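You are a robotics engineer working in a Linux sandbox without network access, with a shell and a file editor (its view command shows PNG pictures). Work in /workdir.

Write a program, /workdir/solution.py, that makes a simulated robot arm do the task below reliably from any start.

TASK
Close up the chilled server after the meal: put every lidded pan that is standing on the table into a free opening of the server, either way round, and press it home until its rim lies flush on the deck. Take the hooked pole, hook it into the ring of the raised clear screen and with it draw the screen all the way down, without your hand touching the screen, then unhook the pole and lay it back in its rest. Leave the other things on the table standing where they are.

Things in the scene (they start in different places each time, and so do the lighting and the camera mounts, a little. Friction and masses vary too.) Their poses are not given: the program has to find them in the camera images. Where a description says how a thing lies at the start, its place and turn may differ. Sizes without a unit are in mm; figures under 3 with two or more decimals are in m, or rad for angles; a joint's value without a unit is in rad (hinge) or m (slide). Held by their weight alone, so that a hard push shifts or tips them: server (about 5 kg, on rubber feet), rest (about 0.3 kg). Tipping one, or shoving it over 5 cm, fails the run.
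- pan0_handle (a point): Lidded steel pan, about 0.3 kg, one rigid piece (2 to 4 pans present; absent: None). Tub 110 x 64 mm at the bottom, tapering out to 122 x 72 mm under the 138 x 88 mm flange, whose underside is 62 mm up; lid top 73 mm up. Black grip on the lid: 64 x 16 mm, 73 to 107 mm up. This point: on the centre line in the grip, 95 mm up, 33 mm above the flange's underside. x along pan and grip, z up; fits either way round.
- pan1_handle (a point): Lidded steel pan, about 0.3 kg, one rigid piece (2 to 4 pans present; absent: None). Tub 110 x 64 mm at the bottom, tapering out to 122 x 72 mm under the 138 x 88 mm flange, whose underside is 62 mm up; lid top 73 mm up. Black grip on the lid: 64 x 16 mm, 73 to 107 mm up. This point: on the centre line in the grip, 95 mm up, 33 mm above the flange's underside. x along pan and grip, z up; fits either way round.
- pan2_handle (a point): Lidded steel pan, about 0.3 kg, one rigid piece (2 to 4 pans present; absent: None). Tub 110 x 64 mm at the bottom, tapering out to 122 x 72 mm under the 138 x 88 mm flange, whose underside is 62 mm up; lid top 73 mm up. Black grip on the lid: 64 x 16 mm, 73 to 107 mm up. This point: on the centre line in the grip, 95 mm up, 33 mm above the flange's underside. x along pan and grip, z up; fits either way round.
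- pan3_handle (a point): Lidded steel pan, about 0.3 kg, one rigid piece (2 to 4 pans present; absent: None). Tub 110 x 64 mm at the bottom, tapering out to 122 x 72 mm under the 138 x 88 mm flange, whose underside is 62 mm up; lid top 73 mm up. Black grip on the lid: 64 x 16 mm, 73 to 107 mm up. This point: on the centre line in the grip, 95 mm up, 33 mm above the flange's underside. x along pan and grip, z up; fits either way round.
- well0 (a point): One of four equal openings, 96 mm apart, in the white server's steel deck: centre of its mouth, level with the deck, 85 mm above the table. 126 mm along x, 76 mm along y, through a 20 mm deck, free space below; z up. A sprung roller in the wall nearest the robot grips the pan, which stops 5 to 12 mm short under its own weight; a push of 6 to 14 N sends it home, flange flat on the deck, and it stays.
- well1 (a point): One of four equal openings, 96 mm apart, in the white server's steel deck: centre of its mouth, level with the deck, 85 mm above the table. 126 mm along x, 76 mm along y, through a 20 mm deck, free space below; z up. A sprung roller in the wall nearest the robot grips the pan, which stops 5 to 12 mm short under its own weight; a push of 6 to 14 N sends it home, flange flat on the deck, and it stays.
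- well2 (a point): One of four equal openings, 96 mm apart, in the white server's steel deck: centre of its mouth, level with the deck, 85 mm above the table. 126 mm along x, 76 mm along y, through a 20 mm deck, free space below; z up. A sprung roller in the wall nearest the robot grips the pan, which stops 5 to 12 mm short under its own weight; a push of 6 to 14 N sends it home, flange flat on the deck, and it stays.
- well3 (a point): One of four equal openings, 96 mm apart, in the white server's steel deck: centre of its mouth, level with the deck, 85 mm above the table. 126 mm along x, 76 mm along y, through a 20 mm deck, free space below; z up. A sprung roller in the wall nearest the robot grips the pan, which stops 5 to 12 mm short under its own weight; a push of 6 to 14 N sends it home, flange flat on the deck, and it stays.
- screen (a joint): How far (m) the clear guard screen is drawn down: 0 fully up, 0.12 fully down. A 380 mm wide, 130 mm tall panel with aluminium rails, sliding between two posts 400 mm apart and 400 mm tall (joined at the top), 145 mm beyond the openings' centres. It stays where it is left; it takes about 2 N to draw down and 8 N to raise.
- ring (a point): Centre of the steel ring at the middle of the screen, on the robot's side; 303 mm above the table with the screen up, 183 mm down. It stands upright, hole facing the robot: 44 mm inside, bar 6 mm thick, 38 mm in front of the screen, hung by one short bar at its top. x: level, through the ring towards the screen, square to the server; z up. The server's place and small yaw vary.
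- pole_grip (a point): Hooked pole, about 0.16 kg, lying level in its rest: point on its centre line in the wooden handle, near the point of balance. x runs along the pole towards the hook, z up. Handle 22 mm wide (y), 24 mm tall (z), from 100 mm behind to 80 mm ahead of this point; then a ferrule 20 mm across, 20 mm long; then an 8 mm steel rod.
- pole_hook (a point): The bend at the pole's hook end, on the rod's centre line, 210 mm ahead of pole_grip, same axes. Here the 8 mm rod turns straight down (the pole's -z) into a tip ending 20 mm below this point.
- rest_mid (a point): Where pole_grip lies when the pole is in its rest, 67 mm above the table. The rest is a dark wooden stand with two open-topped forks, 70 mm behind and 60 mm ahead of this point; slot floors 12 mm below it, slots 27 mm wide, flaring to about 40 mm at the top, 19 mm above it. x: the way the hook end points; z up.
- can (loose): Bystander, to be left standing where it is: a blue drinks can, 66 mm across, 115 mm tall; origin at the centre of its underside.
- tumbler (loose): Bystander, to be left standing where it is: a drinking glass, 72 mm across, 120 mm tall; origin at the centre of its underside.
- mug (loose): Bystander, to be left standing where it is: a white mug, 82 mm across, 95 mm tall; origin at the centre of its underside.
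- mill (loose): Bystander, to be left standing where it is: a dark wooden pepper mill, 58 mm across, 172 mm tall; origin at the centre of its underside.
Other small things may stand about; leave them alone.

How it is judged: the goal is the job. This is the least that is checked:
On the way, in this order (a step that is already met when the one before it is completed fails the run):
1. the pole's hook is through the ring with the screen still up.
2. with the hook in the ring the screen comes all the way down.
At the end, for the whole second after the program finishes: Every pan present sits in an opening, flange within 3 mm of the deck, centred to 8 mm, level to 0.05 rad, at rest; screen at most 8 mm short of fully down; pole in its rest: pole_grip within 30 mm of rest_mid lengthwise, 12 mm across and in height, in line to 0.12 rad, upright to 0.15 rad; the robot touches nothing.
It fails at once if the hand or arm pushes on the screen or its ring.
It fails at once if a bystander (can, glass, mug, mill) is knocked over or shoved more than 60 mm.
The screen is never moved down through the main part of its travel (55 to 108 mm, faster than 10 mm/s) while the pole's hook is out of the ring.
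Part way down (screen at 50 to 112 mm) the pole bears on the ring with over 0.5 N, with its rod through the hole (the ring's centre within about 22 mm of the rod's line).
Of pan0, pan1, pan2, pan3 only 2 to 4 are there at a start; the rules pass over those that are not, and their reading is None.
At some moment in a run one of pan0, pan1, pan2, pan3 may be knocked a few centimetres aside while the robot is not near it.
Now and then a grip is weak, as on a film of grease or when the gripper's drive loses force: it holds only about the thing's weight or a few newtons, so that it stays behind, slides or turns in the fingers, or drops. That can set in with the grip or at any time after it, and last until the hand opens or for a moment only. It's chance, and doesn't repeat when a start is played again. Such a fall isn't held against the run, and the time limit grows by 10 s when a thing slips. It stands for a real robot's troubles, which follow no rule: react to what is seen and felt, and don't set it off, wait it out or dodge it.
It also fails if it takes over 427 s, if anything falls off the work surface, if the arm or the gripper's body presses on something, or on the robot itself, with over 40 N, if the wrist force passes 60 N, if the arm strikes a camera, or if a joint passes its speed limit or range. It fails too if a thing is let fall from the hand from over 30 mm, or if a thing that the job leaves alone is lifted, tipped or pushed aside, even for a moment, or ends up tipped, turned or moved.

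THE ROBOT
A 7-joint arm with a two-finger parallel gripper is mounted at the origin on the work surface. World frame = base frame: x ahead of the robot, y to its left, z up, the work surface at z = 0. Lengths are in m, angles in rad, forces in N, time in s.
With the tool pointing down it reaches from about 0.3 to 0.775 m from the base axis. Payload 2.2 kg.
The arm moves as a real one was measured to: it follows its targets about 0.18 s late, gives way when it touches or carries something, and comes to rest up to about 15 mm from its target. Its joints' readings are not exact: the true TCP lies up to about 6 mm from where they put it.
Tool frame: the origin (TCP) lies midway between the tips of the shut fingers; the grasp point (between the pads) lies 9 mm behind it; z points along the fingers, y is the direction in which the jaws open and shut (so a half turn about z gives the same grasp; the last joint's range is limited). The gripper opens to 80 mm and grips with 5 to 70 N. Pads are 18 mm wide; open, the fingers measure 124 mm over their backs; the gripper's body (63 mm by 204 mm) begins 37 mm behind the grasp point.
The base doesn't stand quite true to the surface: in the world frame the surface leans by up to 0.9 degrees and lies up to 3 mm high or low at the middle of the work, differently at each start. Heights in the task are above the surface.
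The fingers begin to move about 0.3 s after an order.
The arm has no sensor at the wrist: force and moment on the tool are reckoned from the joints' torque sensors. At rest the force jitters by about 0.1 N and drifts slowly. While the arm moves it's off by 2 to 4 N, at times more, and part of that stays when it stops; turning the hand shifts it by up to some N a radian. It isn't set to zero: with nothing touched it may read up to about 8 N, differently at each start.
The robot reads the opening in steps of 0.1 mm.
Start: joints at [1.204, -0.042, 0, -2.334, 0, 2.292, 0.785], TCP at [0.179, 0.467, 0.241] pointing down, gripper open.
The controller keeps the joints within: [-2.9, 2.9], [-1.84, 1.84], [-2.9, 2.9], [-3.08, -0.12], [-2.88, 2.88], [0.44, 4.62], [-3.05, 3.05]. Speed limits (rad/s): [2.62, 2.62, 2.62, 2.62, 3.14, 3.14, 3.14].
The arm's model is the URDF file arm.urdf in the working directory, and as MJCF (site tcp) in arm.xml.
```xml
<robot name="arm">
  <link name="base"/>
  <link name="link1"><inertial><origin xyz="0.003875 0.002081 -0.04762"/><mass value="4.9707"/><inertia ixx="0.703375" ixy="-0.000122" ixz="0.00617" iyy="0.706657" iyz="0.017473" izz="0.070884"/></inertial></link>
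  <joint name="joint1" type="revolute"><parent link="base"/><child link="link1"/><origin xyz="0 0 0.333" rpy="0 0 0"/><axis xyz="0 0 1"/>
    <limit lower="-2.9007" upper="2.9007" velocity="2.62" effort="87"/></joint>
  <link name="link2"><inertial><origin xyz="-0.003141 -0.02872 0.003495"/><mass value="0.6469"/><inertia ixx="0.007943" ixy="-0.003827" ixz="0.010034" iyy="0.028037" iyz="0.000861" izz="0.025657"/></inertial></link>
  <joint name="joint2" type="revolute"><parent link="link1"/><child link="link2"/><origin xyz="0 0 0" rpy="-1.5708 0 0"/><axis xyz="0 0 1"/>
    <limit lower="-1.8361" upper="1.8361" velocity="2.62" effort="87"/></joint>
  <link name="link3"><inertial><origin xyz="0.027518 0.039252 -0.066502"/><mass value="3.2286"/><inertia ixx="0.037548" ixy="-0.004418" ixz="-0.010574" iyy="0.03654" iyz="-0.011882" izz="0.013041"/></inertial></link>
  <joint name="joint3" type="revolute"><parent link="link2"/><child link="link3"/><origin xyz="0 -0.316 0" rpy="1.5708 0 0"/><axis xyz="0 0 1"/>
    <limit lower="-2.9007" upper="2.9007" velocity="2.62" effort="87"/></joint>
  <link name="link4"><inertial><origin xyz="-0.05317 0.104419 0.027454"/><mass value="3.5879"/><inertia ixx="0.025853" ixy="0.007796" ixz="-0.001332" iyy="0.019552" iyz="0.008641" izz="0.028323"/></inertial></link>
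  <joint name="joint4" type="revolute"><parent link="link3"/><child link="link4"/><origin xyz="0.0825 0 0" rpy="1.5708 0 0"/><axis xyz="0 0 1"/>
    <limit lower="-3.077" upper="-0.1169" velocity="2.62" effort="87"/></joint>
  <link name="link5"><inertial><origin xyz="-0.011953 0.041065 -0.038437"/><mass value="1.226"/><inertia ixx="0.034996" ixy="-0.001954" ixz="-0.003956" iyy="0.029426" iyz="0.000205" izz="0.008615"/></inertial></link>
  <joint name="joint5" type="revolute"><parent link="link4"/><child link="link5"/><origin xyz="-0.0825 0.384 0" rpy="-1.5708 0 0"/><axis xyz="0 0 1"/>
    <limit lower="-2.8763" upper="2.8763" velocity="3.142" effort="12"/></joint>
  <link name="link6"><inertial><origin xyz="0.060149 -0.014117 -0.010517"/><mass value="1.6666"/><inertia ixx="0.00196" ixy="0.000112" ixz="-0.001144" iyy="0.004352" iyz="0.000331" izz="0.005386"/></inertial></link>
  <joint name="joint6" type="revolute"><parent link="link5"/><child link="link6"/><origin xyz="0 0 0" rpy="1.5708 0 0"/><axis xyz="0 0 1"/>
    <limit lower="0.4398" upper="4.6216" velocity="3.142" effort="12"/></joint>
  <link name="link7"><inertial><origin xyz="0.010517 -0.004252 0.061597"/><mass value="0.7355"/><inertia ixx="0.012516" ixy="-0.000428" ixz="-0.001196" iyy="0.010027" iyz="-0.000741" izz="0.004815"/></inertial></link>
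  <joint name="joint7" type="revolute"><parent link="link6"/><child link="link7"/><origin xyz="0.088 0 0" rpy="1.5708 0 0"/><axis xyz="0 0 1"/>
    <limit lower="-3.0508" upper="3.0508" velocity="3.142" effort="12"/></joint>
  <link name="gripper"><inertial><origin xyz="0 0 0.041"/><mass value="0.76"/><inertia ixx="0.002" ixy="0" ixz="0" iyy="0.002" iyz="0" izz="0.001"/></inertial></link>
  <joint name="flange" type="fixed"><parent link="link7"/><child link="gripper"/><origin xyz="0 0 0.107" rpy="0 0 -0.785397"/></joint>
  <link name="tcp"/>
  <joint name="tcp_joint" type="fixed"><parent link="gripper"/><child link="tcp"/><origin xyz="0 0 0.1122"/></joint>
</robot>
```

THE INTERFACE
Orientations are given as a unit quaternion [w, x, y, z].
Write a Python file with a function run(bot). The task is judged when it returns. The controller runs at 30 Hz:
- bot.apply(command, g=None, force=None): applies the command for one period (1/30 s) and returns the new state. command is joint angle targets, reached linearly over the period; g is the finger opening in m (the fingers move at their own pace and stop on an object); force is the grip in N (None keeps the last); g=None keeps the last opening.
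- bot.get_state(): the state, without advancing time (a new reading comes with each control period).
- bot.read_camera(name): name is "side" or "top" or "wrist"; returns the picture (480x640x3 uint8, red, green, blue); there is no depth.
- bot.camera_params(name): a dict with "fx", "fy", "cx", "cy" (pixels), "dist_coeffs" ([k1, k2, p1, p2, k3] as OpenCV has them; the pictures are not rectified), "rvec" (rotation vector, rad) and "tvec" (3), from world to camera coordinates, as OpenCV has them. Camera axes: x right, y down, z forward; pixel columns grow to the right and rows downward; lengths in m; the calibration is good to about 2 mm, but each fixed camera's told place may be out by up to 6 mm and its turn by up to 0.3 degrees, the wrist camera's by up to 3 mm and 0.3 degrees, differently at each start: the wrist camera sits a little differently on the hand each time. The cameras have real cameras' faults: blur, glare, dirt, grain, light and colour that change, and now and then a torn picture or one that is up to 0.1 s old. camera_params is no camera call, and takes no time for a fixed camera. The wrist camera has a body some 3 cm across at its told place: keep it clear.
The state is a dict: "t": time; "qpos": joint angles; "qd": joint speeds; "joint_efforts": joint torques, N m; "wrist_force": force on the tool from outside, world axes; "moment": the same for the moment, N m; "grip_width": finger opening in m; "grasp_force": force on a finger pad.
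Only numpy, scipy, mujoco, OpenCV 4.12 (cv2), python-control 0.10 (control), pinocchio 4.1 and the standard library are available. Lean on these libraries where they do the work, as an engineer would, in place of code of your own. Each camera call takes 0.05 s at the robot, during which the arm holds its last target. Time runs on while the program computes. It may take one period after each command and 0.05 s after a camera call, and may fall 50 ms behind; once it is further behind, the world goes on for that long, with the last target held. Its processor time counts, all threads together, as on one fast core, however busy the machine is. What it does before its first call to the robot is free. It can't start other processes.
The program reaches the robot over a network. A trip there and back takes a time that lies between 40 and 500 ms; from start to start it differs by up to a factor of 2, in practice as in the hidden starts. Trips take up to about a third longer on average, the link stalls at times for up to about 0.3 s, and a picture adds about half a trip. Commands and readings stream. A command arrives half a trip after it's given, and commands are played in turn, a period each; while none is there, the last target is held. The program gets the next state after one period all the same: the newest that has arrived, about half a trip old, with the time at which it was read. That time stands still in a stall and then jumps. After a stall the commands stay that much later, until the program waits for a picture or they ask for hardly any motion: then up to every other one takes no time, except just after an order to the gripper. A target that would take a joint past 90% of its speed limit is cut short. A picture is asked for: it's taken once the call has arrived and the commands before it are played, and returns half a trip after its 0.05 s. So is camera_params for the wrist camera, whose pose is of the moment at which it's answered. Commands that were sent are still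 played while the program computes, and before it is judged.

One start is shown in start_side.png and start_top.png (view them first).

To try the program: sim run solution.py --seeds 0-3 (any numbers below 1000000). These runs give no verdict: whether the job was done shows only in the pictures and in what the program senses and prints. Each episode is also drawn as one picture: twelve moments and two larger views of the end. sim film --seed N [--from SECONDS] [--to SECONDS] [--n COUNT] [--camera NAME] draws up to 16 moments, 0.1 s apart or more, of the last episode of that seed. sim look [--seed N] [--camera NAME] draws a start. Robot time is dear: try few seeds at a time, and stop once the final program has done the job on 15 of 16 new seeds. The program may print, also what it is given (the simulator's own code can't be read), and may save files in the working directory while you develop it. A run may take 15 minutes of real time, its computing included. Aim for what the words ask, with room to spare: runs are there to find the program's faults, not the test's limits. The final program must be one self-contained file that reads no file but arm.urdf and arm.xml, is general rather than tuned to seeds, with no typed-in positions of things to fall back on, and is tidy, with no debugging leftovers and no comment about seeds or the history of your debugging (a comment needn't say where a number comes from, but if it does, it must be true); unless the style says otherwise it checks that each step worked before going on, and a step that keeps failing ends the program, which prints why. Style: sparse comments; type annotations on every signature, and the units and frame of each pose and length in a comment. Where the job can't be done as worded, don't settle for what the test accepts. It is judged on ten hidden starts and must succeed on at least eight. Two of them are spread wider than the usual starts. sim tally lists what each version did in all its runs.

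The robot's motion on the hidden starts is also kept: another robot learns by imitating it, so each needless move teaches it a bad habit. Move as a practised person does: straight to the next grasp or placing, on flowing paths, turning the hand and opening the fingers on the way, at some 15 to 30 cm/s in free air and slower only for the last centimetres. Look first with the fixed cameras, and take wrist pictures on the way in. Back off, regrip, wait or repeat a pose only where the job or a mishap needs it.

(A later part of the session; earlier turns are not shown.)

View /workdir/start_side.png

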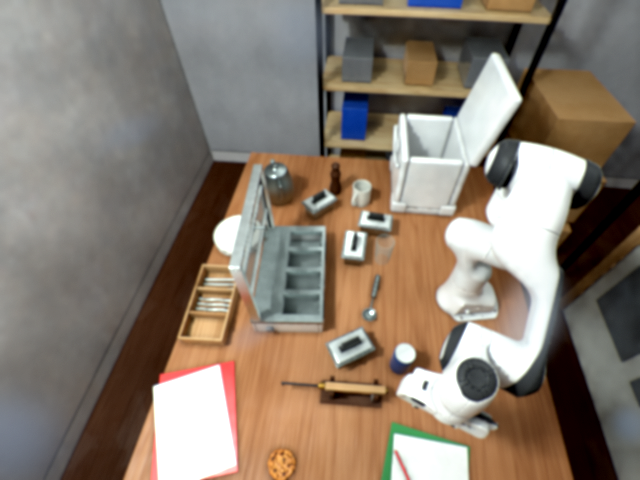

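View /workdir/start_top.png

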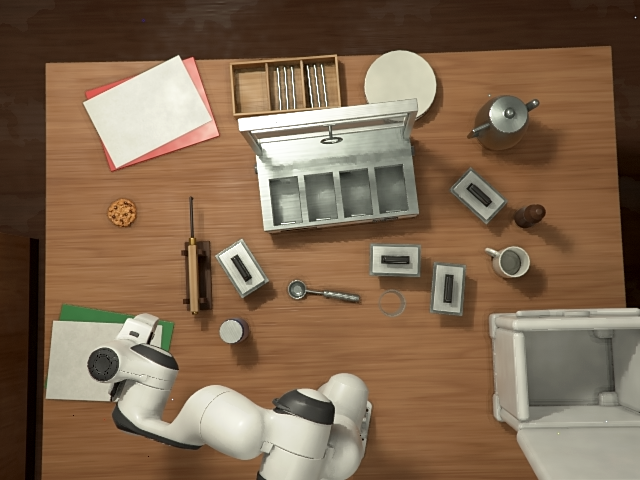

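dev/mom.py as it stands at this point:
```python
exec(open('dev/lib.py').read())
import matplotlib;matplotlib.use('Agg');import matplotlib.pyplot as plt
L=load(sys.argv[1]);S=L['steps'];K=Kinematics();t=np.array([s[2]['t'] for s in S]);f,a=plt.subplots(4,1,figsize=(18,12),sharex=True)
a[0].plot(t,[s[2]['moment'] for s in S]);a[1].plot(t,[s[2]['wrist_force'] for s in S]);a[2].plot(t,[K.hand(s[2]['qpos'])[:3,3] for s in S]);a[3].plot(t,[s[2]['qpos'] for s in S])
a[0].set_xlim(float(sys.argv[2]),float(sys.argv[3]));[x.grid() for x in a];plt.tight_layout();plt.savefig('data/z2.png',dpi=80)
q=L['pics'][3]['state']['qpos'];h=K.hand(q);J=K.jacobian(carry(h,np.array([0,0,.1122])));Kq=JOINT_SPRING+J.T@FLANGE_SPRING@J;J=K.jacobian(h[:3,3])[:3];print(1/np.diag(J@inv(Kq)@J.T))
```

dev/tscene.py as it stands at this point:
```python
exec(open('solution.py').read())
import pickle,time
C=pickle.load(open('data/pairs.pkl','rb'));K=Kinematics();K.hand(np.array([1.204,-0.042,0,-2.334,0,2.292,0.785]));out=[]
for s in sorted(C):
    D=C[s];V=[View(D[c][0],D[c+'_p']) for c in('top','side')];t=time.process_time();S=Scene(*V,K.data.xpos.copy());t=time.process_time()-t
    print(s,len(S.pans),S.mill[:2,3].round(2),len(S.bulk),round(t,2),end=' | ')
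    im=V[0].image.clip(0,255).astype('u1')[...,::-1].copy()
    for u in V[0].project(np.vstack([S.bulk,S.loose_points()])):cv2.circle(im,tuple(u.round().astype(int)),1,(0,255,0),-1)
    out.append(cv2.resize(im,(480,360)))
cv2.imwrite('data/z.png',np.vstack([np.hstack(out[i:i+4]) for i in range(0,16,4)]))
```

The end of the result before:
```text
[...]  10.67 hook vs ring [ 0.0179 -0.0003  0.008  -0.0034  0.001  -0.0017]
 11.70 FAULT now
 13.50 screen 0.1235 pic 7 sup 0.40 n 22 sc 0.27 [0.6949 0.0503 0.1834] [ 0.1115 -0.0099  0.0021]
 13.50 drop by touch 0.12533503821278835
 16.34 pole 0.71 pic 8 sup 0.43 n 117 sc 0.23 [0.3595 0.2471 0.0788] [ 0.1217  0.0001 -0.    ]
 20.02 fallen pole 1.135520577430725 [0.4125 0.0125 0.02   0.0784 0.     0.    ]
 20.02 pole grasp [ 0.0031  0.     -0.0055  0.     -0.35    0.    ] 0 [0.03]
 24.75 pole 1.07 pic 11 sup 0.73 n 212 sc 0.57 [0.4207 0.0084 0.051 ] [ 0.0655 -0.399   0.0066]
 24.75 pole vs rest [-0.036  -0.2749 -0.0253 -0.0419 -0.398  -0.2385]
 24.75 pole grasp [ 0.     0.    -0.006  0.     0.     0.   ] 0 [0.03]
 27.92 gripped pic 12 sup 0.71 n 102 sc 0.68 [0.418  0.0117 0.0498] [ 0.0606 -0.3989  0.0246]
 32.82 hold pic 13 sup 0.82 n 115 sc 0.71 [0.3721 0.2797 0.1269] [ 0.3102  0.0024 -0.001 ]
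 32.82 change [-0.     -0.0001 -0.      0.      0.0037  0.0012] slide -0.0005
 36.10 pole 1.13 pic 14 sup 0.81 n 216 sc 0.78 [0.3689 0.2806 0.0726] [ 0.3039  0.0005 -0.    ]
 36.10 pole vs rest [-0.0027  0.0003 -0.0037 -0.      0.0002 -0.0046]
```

```bash
cd /workdir && cat > dev/scr.py <<'E'
exec(open('dev/lib.py').read())
out=[]
for s in sys.argv[1:]:
    L=load(s);f=[f for f in L['fits'] if f[0].startswith('screen')][0]
    v=view_of(L['pics'][f[1]]);S=[g for g in L['fits'] if g[1]==f[1] and g[0]=='server'][0][2];H=[g for g in L['fits'] if g[1]==f[1] and g[0]=='hold'][0][2]
    ds=np.arange(-.002,.04,.002);R=np.array([S@pose(RING_UP-[0,0,d]) for d in ds]);vis=v.sees(carry(f[2],SCREEN[:,:3]),placed(H,POLE_BODY));ring=np.arange(len(vis))<len(RING)
    print(s,f[0],'%.2f'%f[3],np.round(v.match(SCREEN[vis&~ring],R),1),(vis&ring).sum(),np.round(v.match(SCREEN[vis&ring],R),1)[:14] if (vis&ring).any() else '')
    k=2.5;im=L['pics'][f[1]]['image'][:150,220:420,::-1];im=cv2.resize((255*(im/255)**.7).astype('u1'),None,fx=k,fy=k,interpolation=2)
    for u in v.outline(SCREEN[vis],f[2])[1]:cv2.circle(im,tuple(((u-[220,0]+.5)*k-.5).round().astype(int)),1,(0,255,0),-1)
    out.append(im)
cv2.imwrite('data/z.png',np.vstack([np.hstack(out[i:i+4]) for i in range(0,len(out),4)]))
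E
python dev/scr.py 33 32 34 35 20 21 22 24 25 27 11 15
```

View /workdir/data/z.png

```text
33 screen 0.0068 0.41 [ 0.4  0.3  0.1  0.3  0.5  0.5  0.5  0.4  0.2  0.2  0.3  0.3  0.2  0.1  0.1  0.1  0.1  0.  -0.  -0.   0. ] 0 
32 screen 0.0157 0.55 [ 0.4  0.4  0.4  0.5  0.5  0.4  0.3  0.4  0.6  0.6  0.5  0.3  0.2  0.3  0.3  0.2  0.  -0.  -0.  -0.  -0.1] 22 [-0.  -0.1 -0.1 -0.   0.   0.1  0.1  0.3  0.4  0.5  0.5  0.4  0.4  0.4]
34 screen 0.0110 0.69 [ 0.5  0.5  0.4  0.3  0.3  0.5  0.6  0.6  0.4  0.3  0.2  0.3  0.3  0.1 -0.  -0.1 -0.1 -0.1 -0.1 -0.2 -0.3] 26 [0.  0.1 0.2 0.2 0.2 0.3 0.3 0.3 0.2 0.2 0.2 0.1 0.1 0.1]
35 screen 0.0004 0.55 [ 0.6  0.7  0.6  0.6  0.4  0.3  0.3  0.4  0.2  0.1  0.1  0.1  0.1 -0.  -0.1 -0.2 -0.2 -0.2 -0.3 -0.3 -0.3] 10 [ 0.1  0.4  0.4  0.2  0.1  0.2  0.1 -0.  -0.1 -0.1 -0.1 -0.1 -0.  -0. ]
20 screen 0.0088 0.63 [ 0.6  0.5  0.3  0.4  0.5  0.6  0.6  0.5  0.3  0.3  0.4  0.3  0.2  0.   0.   0.   0.  -0.  -0.1 -0.2 -0.2] 26 [ 0.2  0.3  0.3  0.4  0.5  0.5  0.5  0.3  0.3  0.3  0.2  0.1  0.  -0. ]
21 screen 0.0141 0.55 [0.3 0.5 0.6 0.6 0.5 0.4 0.5 0.6 0.7 0.6 0.4 0.3 0.3 0.3 0.3 0.2 0.1 0.1 0.  0.  0. ] 42 [0.1 0.1 0.1 0.1 0.2 0.2 0.2 0.3 0.2 0.2 0.2 0.2 0.2 0.2]
22 screen 0.0099 0.73 [ 0.5  0.6  0.6  0.4  0.4  0.6  0.7  0.6  0.4  0.3  0.3  0.3  0.2  0.1  0.   0.   0.  -0.  -0.1 -0.1 -0.2] 24 [0.  0.1 0.1 0.1 0.2 0.3 0.2 0.2 0.1 0.1 0.1 0.  0.  0.1]
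24 screen 0.0109 0.50 [ 0.4  0.5  0.5  0.4  0.3  0.4  0.5  0.6  0.5  0.3  0.2  0.2  0.2  0.2  0.1  0.1  0.   0.  -0.  -0.1 -0.2] 18 [-0.   0.   0.1  0.1  0.2  0.2  0.3  0.4  0.5  0.4  0.3  0.2  0.2  0.2]
25 screen -0.0012 0.70 [ 0.7  0.6  0.4  0.3  0.3  0.4  0.3  0.1  0.1  0.1  0.1  0.  -0.  -0.1 -0.2 -0.2 -0.2 -0.2 -0.2 -0.3 -0.3] 16 [ 0.4  0.3  0.1  0.2  0.1  0.1  0.  -0.  -0.   0.  -0.  -0.1  0.  -0. ]
27 screen 0.0217 0.70 [ 0.4  0.4  0.4  0.3  0.3  0.4  0.5  0.5  0.4  0.3  0.4  0.6  0.7  0.6  0.4  0.3  0.3  0.3  0.2  0.1 -0. ] 30 [-0.  -0.  -0.  -0.  -0.   0.  -0.   0.1  0.1  0.1  0.2  0.2  0.3  0.2]
11 screen 0.0032 0.57 [ 0.4  0.5  0.5  0.6  0.5  0.3  0.3  0.3  0.4  0.2  0.  -0.   0.   0.  -0.1 -0.2 -0.2 -0.2 -0.2 -0.2 -0.3] 26 [ 0.4  0.4  0.4  0.3  0.3  0.4  0.4  0.3  0.2  0.1  0.  -0.  -0.  -0. ]
15 screen 0.0132 0.70 [ 0.3  0.4  0.5  0.5  0.4  0.4  0.5  0.6  0.6  0.4  0.3  0.2  0.3  0.3  0.2  0.1  0.  -0.  -0.  -0.  -0.1] 32 [0.1 0.1 0.2 0.3 0.3 0.3 0.4 0.4 0.4 0.4 0.4 0.4 0.4 0.4]
```

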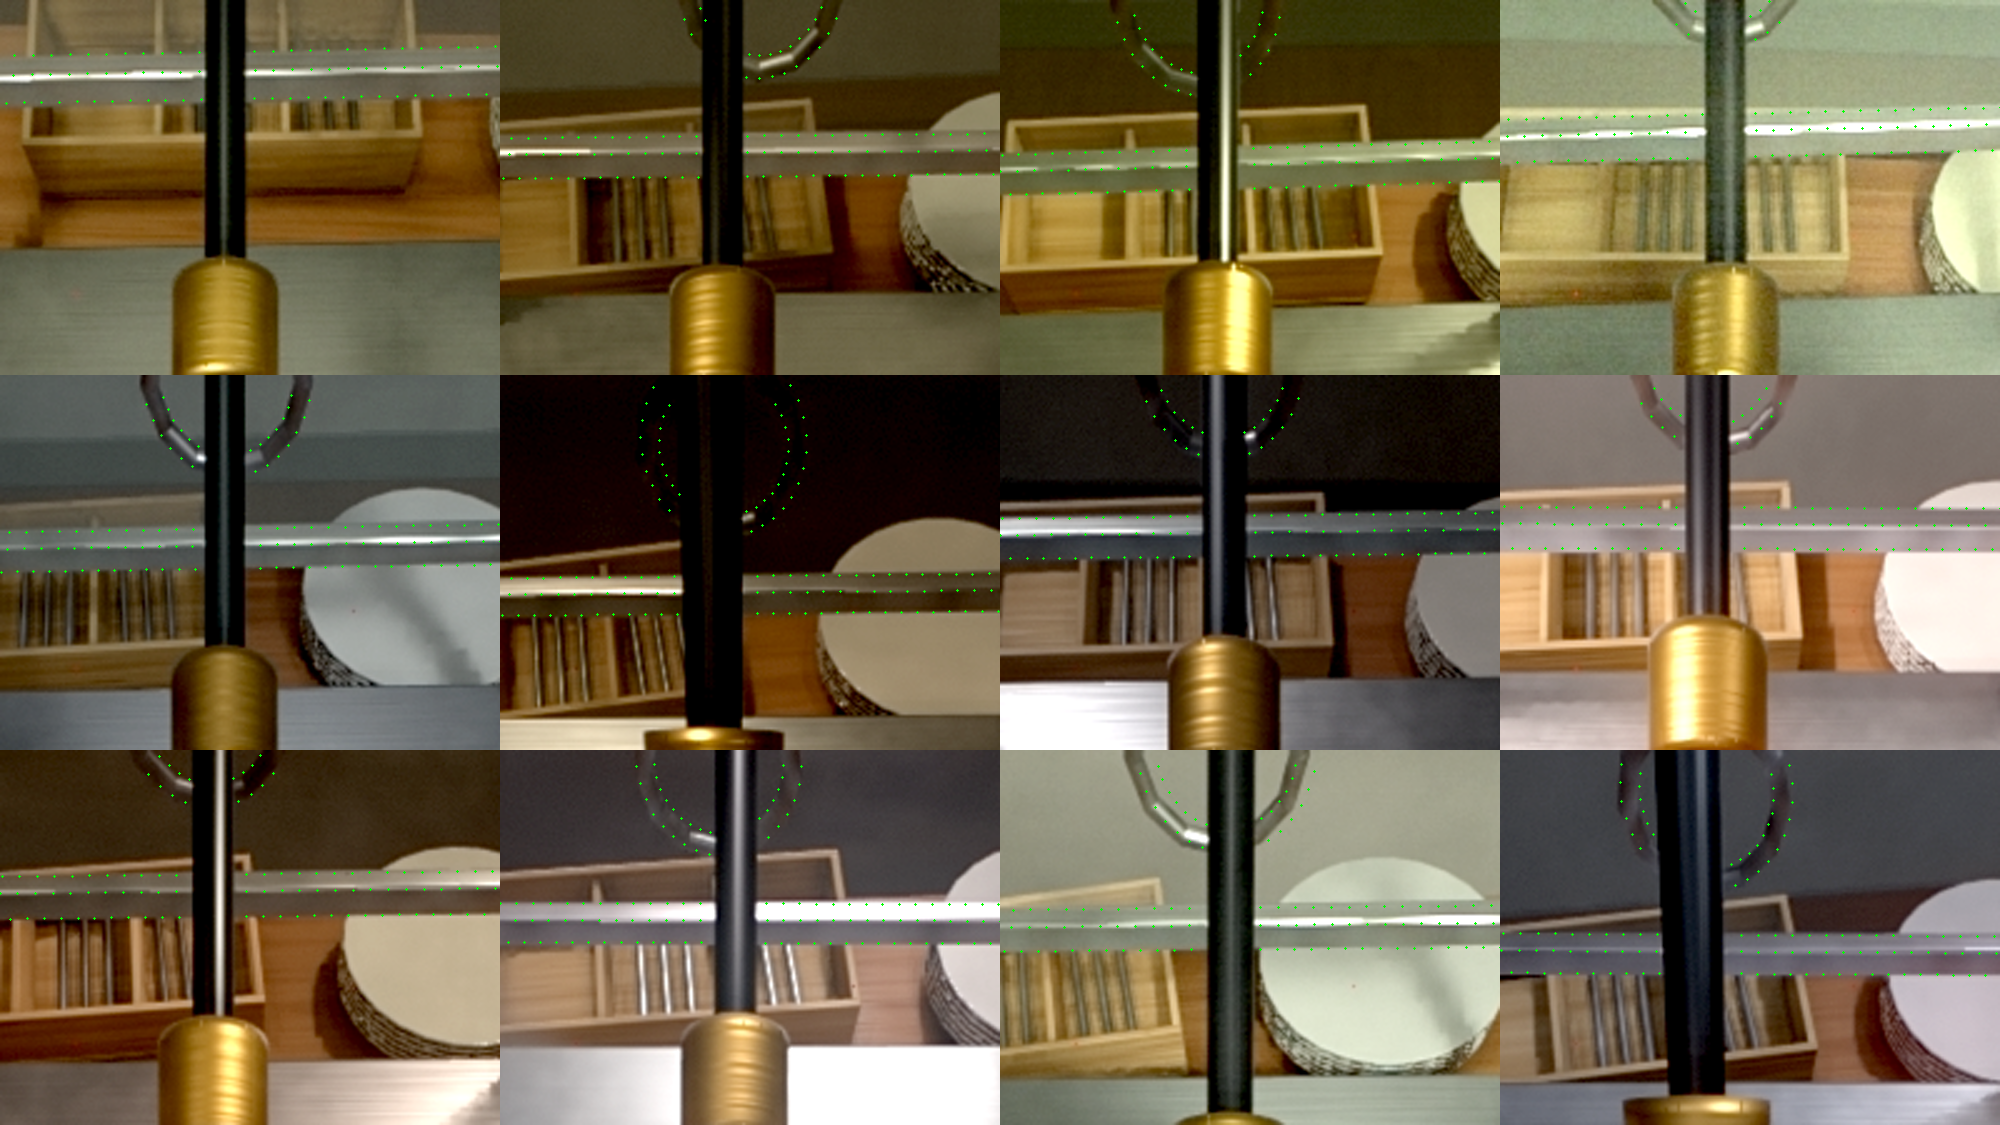

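```bash
cd /workdir && cat > dev/scr2.py <<'E'
exec(open('dev/lib.py').read())
def plainness(view, rings):
    ys = np.r_[np.arange(-0.17, -0.03, 0.004), np.arange(0.03, 0.17, 0.004)]
    def patchiness(x, z):
        strip = np.c_[np.full_like(ys, x), ys, np.full_like(ys, z)]
        colour = np.log(view.sample(view.project(np.array([carry(ring, strip) for ring in rings]))) + 8)
        return (colour[..., 0] - colour[..., 2]).std(1) + 0.01
    return np.tanh(np.log(patchiness(0.033, -0.101) / np.maximum(patchiness(0.033, -0.090), patchiness(0.038, -0.083))))
for s in sys.argv[1:]:
  L=load(s)
  for f in [f for f in L['fits'] if f[0].startswith('screen') and f[4]>25][:2]:
    try:v=view_of(L['pics'][f[1]]);S=[g for g in L['fits'] if g[1]==f[1] and g[0]=='server'][0][2];H=[g for g in L['fits'] if g[1]==f[1] and g[0]=='hold'][0][2]
    except IndexError: continue
    d=float(f[0].split()[1]);ds=d+np.arange(-.03,.03,.001);R=np.array([S@pose(RING_UP-[0,0,d]) for d in ds]);vis=v.sees(carry(f[2],SCREEN[:,:3]),placed(H,POLE_BODY))
    m=v.match(SCREEN[vis],R);p=plainness(v,R);near=abs(ds-d)<.005;c=m+.2*p
    print(s,f[0],'match %.2f rival %.2f | plain %.2f rivals %.2f %.2f| both %.2f rival %.2f at %.3f'%(m[near].max(),m[~near].max(),p[30],p[19],p[41],c[near].max(),c[~near].max(),(ds-d)[~near][c[~near].argmax()]))
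E
python dev/scr2.py 33 32 34 35 20 21 22 24 25 27 11 15 8 19
```

```text
33 screen 0.0068 match 0.51 rival 0.44 | plain 0.96 rivals -0.65 -0.09| both 0.70 rival 0.63 at 0.005
33 screen 0.0067 match 0.52 rival 0.44 | plain 0.94 rivals -0.56 -0.13| both 0.71 rival 0.62 at 0.005
32 screen 0.0157 match 0.57 rival 0.45 | plain 0.78 rivals -0.57 -0.10| both 0.73 rival 0.39 at 0.005
32 screen 0.1205 match 0.40 rival 0.38 | plain -0.16 rivals -0.87 0.60| both 0.38 rival 0.48 at 0.008
34 screen 0.0110 match 0.56 rival 0.41 | plain 0.63 rivals -0.53 -0.04| both 0.68 rival 0.38 at 0.005
34 screen 0.1204 match 0.45 rival 0.31 | plain 0.31 rivals -0.83 0.20| both 0.53 rival 0.40 at 0.005
35 screen 0.0004 match 0.63 rival 0.46 | plain 0.90 rivals 0.51 -0.15| both 0.81 rival 0.62 at 0.005
20 screen 0.0088 match 0.60 rival 0.51 | plain 0.85 rivals -0.15 0.13| both 0.77 rival 0.48 at -0.010
20 screen 0.1191 match 0.62 rival 0.69 | plain 0.71 rivals -0.99 -0.78| both 0.79 rival 0.53 at 0.012
21 screen 0.0141 match 0.55 rival 0.46 | plain 0.78 rivals -0.83 0.15| both 0.71 rival 0.41 at 0.005
22 screen 0.0099 match 0.59 rival 0.54 | plain 0.63 rivals 0.35 -0.06| both 0.71 rival 0.58 at -0.010
22 screen 0.1166 match 0.81 rival 0.61 | plain 0.90 rivals -1.00 -0.56| both 0.99 rival 0.66 at 0.013
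24 screen 0.0109 match 0.55 rival 0.44 | plain 0.70 rivals 0.51 0.15| both 0.69 rival 0.53 at -0.011
24 screen 0.1098 match 0.79 rival 0.71 | plain 0.41 rivals -0.99 0.15| both 0.90 rival 0.77 at 0.012
25 screen -0.0012 match 0.64 rival 0.47 | plain 0.36 rivals 0.22 -0.17| both 0.71 rival 0.51 at -0.010
25 screen 0.1203 match 0.75 rival 0.71 | plain 0.73 rivals -0.99 -0.54| both 0.90 rival 0.58 at 0.013
27 screen 0.0217 match 0.61 rival 0.43 | plain 0.43 rivals -0.46 -0.07| both 0.70 rival 0.41 at 0.005
27 screen 0.1209 match 0.81 rival 0.63 | plain 0.04 rivals -0.98 -0.61| both 0.82 rival 0.58 at 0.014
11 screen 0.0032 match 0.52 rival 0.41 | plain 0.84 rivals 0.34 -0.22| both 0.69 rival 0.51 at -0.006
11 screen 0.1191 match 0.71 rival 0.71 | plain 0.89 rivals -0.96 -0.91| both 0.88 rival 0.53 at 0.012
15 screen 0.0132 match 0.59 rival 0.45 | plain 0.10 rivals 0.39 0.05| both 0.61 rival 0.53 at -0.010
8 screen 0.0209 match 0.59 rival 0.39 | plain 0.67 rivals 0.01 -0.05| both 0.73 rival 0.52 at 0.005
19 screen 0.0076 match 0.63 rival 0.40 | plain 0.54 rivals -0.43 0.04| both 0.73 rival 0.48 at 0.005
19 screen 0.1194 match 0.81 rival 0.76 | plain 0.20 rivals -0.99 0.22| both 0.87 rival 0.77 at 0.011
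```

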